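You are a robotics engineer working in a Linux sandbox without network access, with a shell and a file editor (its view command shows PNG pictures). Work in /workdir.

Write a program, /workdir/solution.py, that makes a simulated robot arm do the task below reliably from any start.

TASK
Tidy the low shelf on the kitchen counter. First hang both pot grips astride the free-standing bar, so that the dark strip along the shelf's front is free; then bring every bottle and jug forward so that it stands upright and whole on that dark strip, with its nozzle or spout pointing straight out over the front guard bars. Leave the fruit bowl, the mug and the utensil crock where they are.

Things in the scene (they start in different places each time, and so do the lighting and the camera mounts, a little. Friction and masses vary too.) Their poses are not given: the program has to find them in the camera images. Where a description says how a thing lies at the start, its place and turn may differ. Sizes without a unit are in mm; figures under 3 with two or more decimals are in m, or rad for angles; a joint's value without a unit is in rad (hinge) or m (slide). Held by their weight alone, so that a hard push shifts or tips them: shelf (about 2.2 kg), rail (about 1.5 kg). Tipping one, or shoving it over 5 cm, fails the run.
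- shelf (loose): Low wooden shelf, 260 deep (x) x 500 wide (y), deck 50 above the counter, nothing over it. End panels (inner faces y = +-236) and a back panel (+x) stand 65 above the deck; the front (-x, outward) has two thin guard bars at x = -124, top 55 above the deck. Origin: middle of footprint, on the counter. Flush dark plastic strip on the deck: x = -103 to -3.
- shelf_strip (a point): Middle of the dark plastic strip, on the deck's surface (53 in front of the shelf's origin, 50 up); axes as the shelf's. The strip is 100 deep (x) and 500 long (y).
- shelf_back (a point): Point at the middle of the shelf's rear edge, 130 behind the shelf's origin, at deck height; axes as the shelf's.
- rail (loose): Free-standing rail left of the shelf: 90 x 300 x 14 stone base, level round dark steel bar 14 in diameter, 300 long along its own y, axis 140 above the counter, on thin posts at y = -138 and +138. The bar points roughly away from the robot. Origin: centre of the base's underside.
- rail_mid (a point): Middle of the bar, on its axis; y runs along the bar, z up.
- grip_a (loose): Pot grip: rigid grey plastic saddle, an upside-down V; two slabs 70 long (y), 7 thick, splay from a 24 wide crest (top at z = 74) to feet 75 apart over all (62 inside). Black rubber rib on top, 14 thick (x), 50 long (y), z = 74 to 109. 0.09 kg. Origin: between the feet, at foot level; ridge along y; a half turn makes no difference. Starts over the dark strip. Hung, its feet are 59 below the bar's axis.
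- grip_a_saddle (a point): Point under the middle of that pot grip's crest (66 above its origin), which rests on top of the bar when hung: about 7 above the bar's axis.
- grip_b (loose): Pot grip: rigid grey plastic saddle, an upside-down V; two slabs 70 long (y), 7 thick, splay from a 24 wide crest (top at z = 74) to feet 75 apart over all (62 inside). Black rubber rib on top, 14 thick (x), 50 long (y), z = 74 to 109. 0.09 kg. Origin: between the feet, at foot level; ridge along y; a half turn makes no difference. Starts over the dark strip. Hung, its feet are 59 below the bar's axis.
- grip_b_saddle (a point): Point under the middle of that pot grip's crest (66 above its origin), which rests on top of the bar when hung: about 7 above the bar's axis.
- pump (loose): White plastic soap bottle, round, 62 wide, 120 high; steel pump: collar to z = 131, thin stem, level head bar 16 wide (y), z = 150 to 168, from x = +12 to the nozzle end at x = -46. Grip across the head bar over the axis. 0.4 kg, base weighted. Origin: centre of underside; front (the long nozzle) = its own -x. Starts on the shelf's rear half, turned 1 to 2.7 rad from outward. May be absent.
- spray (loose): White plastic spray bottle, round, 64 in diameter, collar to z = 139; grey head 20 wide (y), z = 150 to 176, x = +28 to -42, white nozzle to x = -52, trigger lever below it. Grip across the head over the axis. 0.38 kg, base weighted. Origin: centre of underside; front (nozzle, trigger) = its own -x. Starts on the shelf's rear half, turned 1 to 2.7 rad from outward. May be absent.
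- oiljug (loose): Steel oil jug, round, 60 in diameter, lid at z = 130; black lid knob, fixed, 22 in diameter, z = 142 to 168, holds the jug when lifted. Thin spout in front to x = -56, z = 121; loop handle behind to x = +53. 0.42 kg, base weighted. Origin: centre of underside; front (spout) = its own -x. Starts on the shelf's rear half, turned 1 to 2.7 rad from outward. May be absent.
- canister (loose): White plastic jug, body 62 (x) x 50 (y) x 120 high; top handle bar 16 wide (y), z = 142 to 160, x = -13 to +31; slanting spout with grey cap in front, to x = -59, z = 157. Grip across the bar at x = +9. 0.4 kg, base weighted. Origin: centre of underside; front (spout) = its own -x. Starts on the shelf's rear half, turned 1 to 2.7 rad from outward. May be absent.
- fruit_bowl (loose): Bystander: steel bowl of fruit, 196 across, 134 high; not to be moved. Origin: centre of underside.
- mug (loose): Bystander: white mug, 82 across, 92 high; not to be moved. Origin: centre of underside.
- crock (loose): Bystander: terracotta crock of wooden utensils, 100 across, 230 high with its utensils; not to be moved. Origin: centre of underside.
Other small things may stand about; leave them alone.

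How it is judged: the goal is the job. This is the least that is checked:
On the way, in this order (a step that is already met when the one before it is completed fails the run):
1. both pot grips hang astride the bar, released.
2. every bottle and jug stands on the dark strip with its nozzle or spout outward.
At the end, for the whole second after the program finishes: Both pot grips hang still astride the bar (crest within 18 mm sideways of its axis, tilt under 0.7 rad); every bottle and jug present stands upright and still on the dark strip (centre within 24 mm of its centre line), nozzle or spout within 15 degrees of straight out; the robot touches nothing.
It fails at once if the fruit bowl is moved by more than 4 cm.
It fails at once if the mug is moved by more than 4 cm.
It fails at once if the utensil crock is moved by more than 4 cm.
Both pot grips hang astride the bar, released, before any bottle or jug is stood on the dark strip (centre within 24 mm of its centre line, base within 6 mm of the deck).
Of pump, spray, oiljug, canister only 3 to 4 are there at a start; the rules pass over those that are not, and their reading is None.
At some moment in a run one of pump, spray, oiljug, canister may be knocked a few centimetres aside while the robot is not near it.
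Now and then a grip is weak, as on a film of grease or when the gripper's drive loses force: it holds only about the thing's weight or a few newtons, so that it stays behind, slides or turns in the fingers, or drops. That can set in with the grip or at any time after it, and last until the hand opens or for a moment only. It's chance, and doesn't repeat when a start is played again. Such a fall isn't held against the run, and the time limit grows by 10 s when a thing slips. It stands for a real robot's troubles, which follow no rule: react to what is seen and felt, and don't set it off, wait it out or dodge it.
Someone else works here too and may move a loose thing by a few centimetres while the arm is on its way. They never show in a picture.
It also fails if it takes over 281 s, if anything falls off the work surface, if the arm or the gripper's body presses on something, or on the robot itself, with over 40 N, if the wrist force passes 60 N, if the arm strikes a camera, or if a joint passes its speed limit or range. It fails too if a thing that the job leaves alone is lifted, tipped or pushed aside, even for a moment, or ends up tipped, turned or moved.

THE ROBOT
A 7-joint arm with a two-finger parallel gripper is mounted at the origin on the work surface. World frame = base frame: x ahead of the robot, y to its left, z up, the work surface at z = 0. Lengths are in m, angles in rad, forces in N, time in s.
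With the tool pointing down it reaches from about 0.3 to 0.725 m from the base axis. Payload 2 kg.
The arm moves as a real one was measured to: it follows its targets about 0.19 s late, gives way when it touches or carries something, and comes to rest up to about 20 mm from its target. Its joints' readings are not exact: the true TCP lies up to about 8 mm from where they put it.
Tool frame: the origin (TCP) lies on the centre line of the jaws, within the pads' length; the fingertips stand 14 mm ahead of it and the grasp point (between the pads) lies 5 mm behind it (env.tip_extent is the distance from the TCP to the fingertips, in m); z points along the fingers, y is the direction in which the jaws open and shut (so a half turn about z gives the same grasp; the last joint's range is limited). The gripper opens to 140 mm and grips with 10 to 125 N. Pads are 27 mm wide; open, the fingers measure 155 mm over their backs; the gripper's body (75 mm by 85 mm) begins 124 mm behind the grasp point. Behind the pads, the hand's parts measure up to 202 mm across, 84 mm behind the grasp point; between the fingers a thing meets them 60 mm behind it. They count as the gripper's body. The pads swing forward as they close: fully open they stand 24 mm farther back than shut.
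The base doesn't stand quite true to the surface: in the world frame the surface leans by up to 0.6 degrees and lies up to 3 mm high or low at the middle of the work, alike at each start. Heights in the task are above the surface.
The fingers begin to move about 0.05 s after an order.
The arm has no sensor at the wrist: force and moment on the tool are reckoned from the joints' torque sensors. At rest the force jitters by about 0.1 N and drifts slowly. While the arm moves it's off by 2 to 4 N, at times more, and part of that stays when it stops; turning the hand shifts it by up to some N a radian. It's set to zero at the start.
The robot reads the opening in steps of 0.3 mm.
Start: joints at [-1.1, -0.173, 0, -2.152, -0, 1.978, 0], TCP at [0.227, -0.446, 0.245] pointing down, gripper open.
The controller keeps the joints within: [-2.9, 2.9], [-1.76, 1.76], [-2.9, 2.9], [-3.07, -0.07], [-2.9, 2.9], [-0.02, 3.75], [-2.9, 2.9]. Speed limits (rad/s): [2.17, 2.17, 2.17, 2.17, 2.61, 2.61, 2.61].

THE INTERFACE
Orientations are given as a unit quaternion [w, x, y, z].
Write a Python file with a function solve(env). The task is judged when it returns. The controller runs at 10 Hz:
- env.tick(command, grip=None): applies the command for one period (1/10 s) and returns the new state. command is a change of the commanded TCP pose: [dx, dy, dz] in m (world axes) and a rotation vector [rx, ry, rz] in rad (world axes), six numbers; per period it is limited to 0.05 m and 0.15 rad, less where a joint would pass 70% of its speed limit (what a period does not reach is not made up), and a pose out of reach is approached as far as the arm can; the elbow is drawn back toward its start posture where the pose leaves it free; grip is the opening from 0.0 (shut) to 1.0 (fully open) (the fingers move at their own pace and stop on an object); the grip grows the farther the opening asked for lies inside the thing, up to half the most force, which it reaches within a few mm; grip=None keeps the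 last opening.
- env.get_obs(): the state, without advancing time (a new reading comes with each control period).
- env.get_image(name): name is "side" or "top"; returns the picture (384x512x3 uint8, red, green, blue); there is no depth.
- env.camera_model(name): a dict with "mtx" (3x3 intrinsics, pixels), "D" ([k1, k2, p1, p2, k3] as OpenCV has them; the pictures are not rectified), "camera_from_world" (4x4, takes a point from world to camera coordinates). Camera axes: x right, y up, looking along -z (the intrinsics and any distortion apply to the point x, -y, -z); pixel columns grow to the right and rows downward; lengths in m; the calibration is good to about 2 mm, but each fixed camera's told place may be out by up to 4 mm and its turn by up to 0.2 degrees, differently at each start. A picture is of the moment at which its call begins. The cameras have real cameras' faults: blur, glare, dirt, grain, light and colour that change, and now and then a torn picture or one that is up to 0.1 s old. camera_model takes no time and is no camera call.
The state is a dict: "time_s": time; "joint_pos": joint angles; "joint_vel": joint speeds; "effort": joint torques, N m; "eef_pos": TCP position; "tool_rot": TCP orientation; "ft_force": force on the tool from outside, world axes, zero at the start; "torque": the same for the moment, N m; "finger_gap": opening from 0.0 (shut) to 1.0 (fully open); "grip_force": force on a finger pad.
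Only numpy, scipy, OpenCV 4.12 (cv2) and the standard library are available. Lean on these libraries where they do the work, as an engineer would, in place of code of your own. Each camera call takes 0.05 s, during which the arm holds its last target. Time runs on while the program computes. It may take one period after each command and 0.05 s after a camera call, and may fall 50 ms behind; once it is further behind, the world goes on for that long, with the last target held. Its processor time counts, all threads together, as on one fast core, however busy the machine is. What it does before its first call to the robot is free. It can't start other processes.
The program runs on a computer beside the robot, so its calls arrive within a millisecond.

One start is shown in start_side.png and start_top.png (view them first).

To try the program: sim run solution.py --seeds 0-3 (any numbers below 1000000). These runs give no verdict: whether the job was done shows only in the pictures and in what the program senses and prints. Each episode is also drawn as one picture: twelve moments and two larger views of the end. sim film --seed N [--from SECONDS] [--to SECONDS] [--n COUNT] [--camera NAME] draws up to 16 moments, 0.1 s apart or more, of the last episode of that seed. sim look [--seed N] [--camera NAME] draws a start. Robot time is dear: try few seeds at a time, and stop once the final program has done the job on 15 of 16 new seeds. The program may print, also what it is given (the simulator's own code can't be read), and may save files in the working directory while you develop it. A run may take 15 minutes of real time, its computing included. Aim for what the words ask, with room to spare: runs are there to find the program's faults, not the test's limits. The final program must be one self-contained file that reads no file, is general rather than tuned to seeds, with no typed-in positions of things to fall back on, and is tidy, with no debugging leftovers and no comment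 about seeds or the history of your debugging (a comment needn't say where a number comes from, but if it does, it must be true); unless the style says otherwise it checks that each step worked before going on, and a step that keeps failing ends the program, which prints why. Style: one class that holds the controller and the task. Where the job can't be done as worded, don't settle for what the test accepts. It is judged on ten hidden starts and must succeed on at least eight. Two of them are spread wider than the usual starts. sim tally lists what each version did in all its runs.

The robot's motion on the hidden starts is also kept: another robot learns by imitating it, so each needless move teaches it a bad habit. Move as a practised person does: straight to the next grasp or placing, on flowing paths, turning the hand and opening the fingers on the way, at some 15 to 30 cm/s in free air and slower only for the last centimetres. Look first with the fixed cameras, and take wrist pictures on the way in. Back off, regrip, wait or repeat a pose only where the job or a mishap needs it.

View /workdir/start_side.png

View /workdir/start_top.png

```bash
cd /workdir; ls -la; sim --help; sim run --help; sim look --help; sim film --help; nproc; python3 -V
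```

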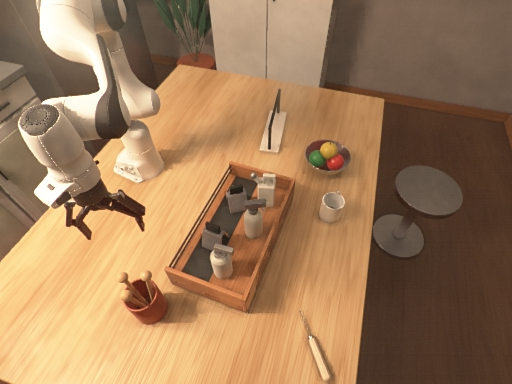

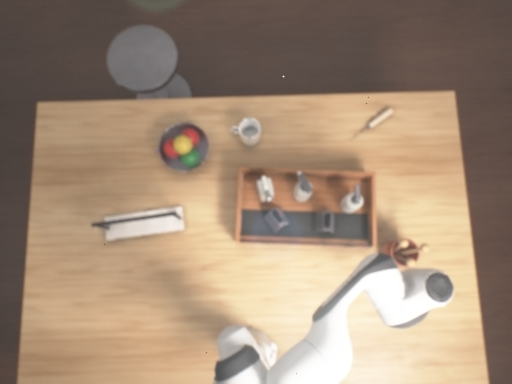

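```text
total 444
drwxr-xr-x  3 agent agent   4096 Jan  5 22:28 .
drwxr-xr-x 23 root  root    4096 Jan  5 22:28 ..
drwxr-xr-x  2 agent agent   4096 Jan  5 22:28 pics
-rw-r--r--  1 agent agent 254763 Jan  1  1970 start_side.png
-rw-r--r--  1 agent agent 183863 Jan  1  1970 start_top.png
usage: sim [-h] {run,look,film,tally} ...

positional arguments:
  {run,look,film,tally}

options:
  -h, --help            show this help message and exit
usage: sim run [-h] [--seeds SEEDS] [--film] program

positional arguments:
  program

options:
  -h, --help     show this help message and exit
  --seeds SEEDS
  --film
usage: sim look [-h] [--seed SEED] [--camera CAMERA]

options:
  -h, --help       show this help message and exit
  --seed SEED
  --camera CAMERA
usage: sim film [-h] [--seed SEED] [--from START] [--to STOP] [--n N]
                [--camera CAMERA]

options:
  -h, --help       show this help message and exit
  --seed SEED
  --from START
  --to STOP
  --n N
  --camera CAMERA
4
Python 3.13.15
```

```bash
cd /workdir; mkdir -p data dev; cat > dev/probe.py <<'E'
import numpy as np, cv2, pickle, time, os
def solve(env):
    d={'obs':env.get_obs(),'cam':{n:env.camera_model(n) for n in('side','top')},'img':{'side':[],'top':[]}}
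    for i in range(5):
        for n in('side','top'): d['img'][n].append(env.get_image(n))
    print(d['obs'],d['cam'],env.tip_extent,[a for a in dir(env) if not a.startswith('_')], os.getcwd())
    fn='/workdir/data/p_%d.pkl'%time.time_ns(); print(fn)
    pickle.dump(d,open(fn,'wb'))
E
time sim run dev/probe.py --seeds 0-3; ls -la data pics; python3 -c "import cv2,scipy,numpy;print(cv2.__version__,scipy.__version__,numpy.__version__)"; python3 -c "import matplotlib"; time sim look --seed 1
```

```text
seed 0: ran (1.8 s)
  peaks (forces smoothed over 0.04 s; joint_speed as a share of its limit): {'wrist_N': 0.07, 'joint_speed': 0.0}
  printed:
    {'time_s': 0.0, 'joint_pos': array([-1.10000151e+00, -1.69956261e-01,  2.69401173e-06, -2.15295352e+00,
           -1.03742906e-07,  1.97845632e+00,  2.88201553e-06]), 'joint_vel': array([-8.63686776e-04, -3.24287291e-05, -9.45676505e-04, -4.53314588e-05,
            4.78837282e-04,  4.57854513e-04, -1.11355500e-04]), 'effort': array([ -0.19961724, -25.97991431,  -0.32383865,  24.38693437,
             0.63047417,   2.69747575,   0.05643688]), 'eef_pos': array([ 0.22644522, -0.44490932,  0.24288817]), 'tool_rot': array([-0.00118651,  0.85252188, -0.52268661, -0.00193578]), 'ft_force': array([0., 0., 0.]), 'torque': array([-0.00401732, -0.00259855, -0.00604269]), 'grip_force': 0.0, 'finger_gap': 1.0010571428571426} {'side': {'mtx': array([[312.232,   0.   , 260.212],
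           [  0.   , 311.792, 192.116],
           [  0.   ,   0.   ,   1.   ]]), 'D': array([-0.05142,  0.05872, -0.00047,  0.00085, -0.01933]), 'camera_from_world': array([[ 0.96357363,  0.26724837,  0.01020641, -0.5205624 ],
           [-0.21190052,  0.73961885,  0.63879741,  0.0930811 ],
           [ 0.16316871, -0.61769108,  0.76930728, -1.34647169],
           [ 0.        ,  0.        ,  0.        ,  1.        ]])}, 'top': {'mtx': array([[424.496,   0.   , 255.5  ],
           [  0.   , 424.496, 191.5  ],
           [  0.   ,   0.   ,   1.   ]]), 'D': array([0., 0., 0., 0., 0.]), 'camera_from_world': array([[-0.00587214, -0.99995571, -0.00735495, -0.05793854],
           [ 0.98329687, -0.00711202,  0.18186998, -0.5646165 ],
           [-0.18191423, -0.00616413,  0.98329508, -1.55226021],
           [ 0.        ,  0.        ,  0.        ,  1.        ]])}} 0.014 ['Unreachable', 'camera_model', 'get_image', 'get_obs', 'tick', 'tip_extent'] /workdir
    /workdir/data/p_1799188338425176423.pkl
seed 1: ran (1.8 s)
  peaks (forces smoothed over 0.04 s; joint_speed as a share of its limit): {'wrist_N': 0.07, 'joint_speed': 0.0}
  printed:
    {'time_s': 0.0, 'joint_pos': array([-1.09999977e+00, -1.69954662e-01,  2.60244033e-07, -2.15295526e+00,
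            3.89240716e-07,  1.97846094e+00, -5.67402251e-07]), 'joint_vel': array([-0.00074528,  0.00026829,  0.00059921,  0.00065518,  0.00058048,
           -0.00015679,  0.00012063]), 'effort': array([ -0.19014978, -25.90946747,  -0.28997228,  24.47079347,
             0.69322733,   2.72453228,   0.05533387]), 'eef_pos': array([ 0.22644539, -0.44491001,  0.24288695]), 'tool_rot': array([-0.00118654,  0.85252256, -0.5226855 , -0.001935  ]), 'ft_force': array([0., 0., 0.]), 'torque': array([ 0.00596299, -0.01364304,  0.00403643]), 'grip_force': 0.0, 'finger_gap': 1.0010571428571426} {'side': {'mtx': array([[312.232,   0.   , 260.212],
           [  0.   , 311.792, 192.116],
           [  0.   ,   0.   ,   1.   ]]), 'D': array([-0.05142,  0.05872, -0.00047,  0.00085, -0.01933]), 'camera_from_world': array([[ 0.97034715,  0.24128639, -0.01439772, -0.52397764],
           [-0.17826541,  0.75458789,  0.63152083,  0.0666981 ],
           [ 0.16324173, -0.61022782,  0.77522522, -1.34885366],
           [ 0.        ,  0.        ,  0.        ,  1.        ]])}, 'top': {'mtx': array([[424.496,   0.   , 255.5  ],
           [  0.   , 424.496, 191.5  ],
           [  0.   ,   0.   ,   1.   ]]), 'D': array([0., 0., 0., 0., 0.]), 'camera_from_world': array([[-0.01990219, -0.99972238, -0.0126118 , -0.03592284],
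           [ 0.98204384, -0.02191406,  0.18737576, -0.56355414],
           [-0.18760012, -0.00865615,  0.98220734, -1.57416436],
           [ 0.        ,  0.        ,  0.        ,  1.        ]])}} 0.014 ['Unreachable', 'camera_model', 'get_image', 'get_obs', 'tick', 'tip_extent'] /workdir
    /workdir/data/p_1799188338541329256.pkl
seed 2: ran (1.8 s)
  peaks (forces smoothed over 0.04 s; joint_speed as a share of its limit): {'wrist_N': 0.07, 'joint_speed': 0.0}
  printed:
    {'time_s': 0.0, 'joint_pos': array([-1.09999742e+00, -1.69954602e-01,  1.38265434e-06, -2.15295369e+00,
           -1.50944136e-06,  1.97846234e+00,  5.95636249e-07]), 'joint_vel': array([ 0.00045082,  0.00059137,  0.0002102 , -0.00063566,  0.00048052,
           -0.00056995, -0.00012967]), 'effort': array([-2.00888126e-01, -2.59741297e+01, -3.95260669e-01,  2.43861660e+01,
            6.49773832e-01,  2.70225688e+00, -1.97625306e-02]), 'eef_pos': array([ 0.22644696, -0.44491047,  0.24288778]), 'tool_rot': array([-0.00118495,  0.85252336, -0.5226842 , -0.00193427]), 'ft_force': array([0., 0., 0.]), 'torque': array([ 0.00150176,  0.00783477, -0.00426711]), 'grip_force': 0.0, 'finger_gap': 1.0010571428571426} {'side': {'mtx': array([[312.232,   0.   , 260.212],
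           [  0.   , 311.792, 192.116],
           [  0.   ,   0.   ,   1.   ]]), 'D': array([-0.05142,  0.05872, -0.00047,  0.00085, -0.01933]), 'camera_from_world': array([[ 0.96561852,  0.25964791,  0.01279968, -0.53061921],
           [-0.21371011,  0.76481724,  0.60776852,  0.10837649],
           [ 0.14801641, -0.58960796,  0.79401108, -1.35576843],
           [ 0.        ,  0.        ,  0.        ,  1.        ]])}, 'top': {'mtx': array([[424.496,   0.   , 255.5  ],
           [  0.   , 424.496, 191.5  ],
           [  0.   ,   0.   ,   1.   ]]), 'D': array([0., 0., 0., 0., 0.]), 'camera_from_world': array([[ 0.01470002, -0.99980156,  0.01344415, -0.07016413],
           [ 0.98270362,  0.01692836,  0.18440994, -0.56682668],
           [-0.18460093,  0.01050078,  0.98275746, -1.57623989],
           [ 0.        ,  0.        ,  0.        ,  1.        ]])}} 0.014 ['Unreachable', 'camera_model', 'get_image', 'get_obs', 'tick', 'tip_extent'] /workdir
    /workdir/data/p_1799188338142537282.pkl
seed 3: ran (1.8 s)
  peaks (forces smoothed over 0.04 s; joint_speed as a share of its limit): {'wrist_N': 0.07, 'joint_speed': 0.0}
  printed:
    {'time_s': 0.0, 'joint_pos': array([-1.09999911e+00, -1.69954916e-01, -3.60391772e-07, -2.15295388e+00,
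            2.73802838e-06,  1.97846002e+00,  1.14593191e-06]), 'joint_vel': array([ 2.81509002e-05,  7.51179292e-04, -4.34859839e-04, -4.47125255e-04,
            8.82172563e-05, -1.26411555e-03, -2.35269453e-04]), 'effort': array([ -0.12936621, -25.94404644,  -0.35848114,  24.32183018,
             0.64794234,   2.743146  ,   0.07003643]), 'eef_pos': array([ 0.22644613, -0.44490996,  0.24288764]), 'tool_rot': array([-0.00118732,  0.85252188, -0.52268661, -0.00193411]), 'ft_force': array([0., 0., 0.]), 'torque': array([-0.00396863, -0.00551711, -0.00843662]), 'grip_force': 0.0, 'finger_gap': 1.0010571428571426} {'side': {'mtx': array([[312.232,   0.   , 260.212],
           [  0.   , 311.792, 192.116],
           [  0.   ,   0.   ,   1.   ]]), 'D': array([-0.05142,  0.05872, -0.00047,  0.00085, -0.01933]), 'camera_from_world': array([[ 0.96372621,  0.26674915,  0.00875648, -0.50581506],
           [-0.21278997,  0.7481484 ,  0.6284858 ,  0.08966007],
           [ 0.1610969 , -0.60755154,  0.77777177, -1.32883679],
           [ 0.        ,  0.        ,  0.        ,  1.        ]])}, 'top': {'mtx': array([[424.496,   0.   , 255.5  ],
           [  0.   , 424.496, 191.5  ],
           [  0.   ,   0.   ,   1.   ]]), 'D': array([0., 0., 0., 0., 0.]), 'camera_from_world': array([[ 0.02306784, -0.99965815, -0.01230706, -0.04700489],
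           [ 0.9864587 ,  0.02076033,  0.16269061, -0.54465213],
           [-0.16237949, -0.01589333,  0.98660038, -1.58900356],
           [ 0.        ,  0.        ,  0.        ,  1.        ]])}} 0.014 ['Unreachable', 'camera_model', 'get_image', 'get_obs', 'tick', 'tip_extent'] /workdir
    /workdir/data/p_1799188337696219707.pkl
4 run
data:
total 23064
drwxr-xr-x 2 agent agent    4096 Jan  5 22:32 .
drwxr-xr-x 5 agent agent    4096 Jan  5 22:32 ..
-rw-r--r-- 1 agent agent 5900263 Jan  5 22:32 p_1799188337696219707.pkl
-rw-r--r-- 1 agent agent 5900263 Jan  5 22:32 p_1799188338142537282.pkl
-rw-r--r-- 1 agent agent 5900263 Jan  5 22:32 p_1799188338425176423.pkl
-rw-r--r-- 1 agent agent 5900263 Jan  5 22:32 p_1799188338541329256.pkl

pics:
total 8
drwxr-xr-x 2 agent agent 4096 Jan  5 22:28 .
drwxr-xr-x 5 agent agent 4096 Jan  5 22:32 ..
4.12.0 1.16.1 2.3.5
picture: /workdir/pics/look_1.png

real	0m6.800s
user	0m0.027s
sys	0m0.000s
Traceback (most recent call last):
  File "<string>", line 1, in <module>
    import matplotlib
ModuleNotFoundError: No module named 'matplotlib'

real	0m0.631s
user	0m0.027s
sys	0m0.000s
```

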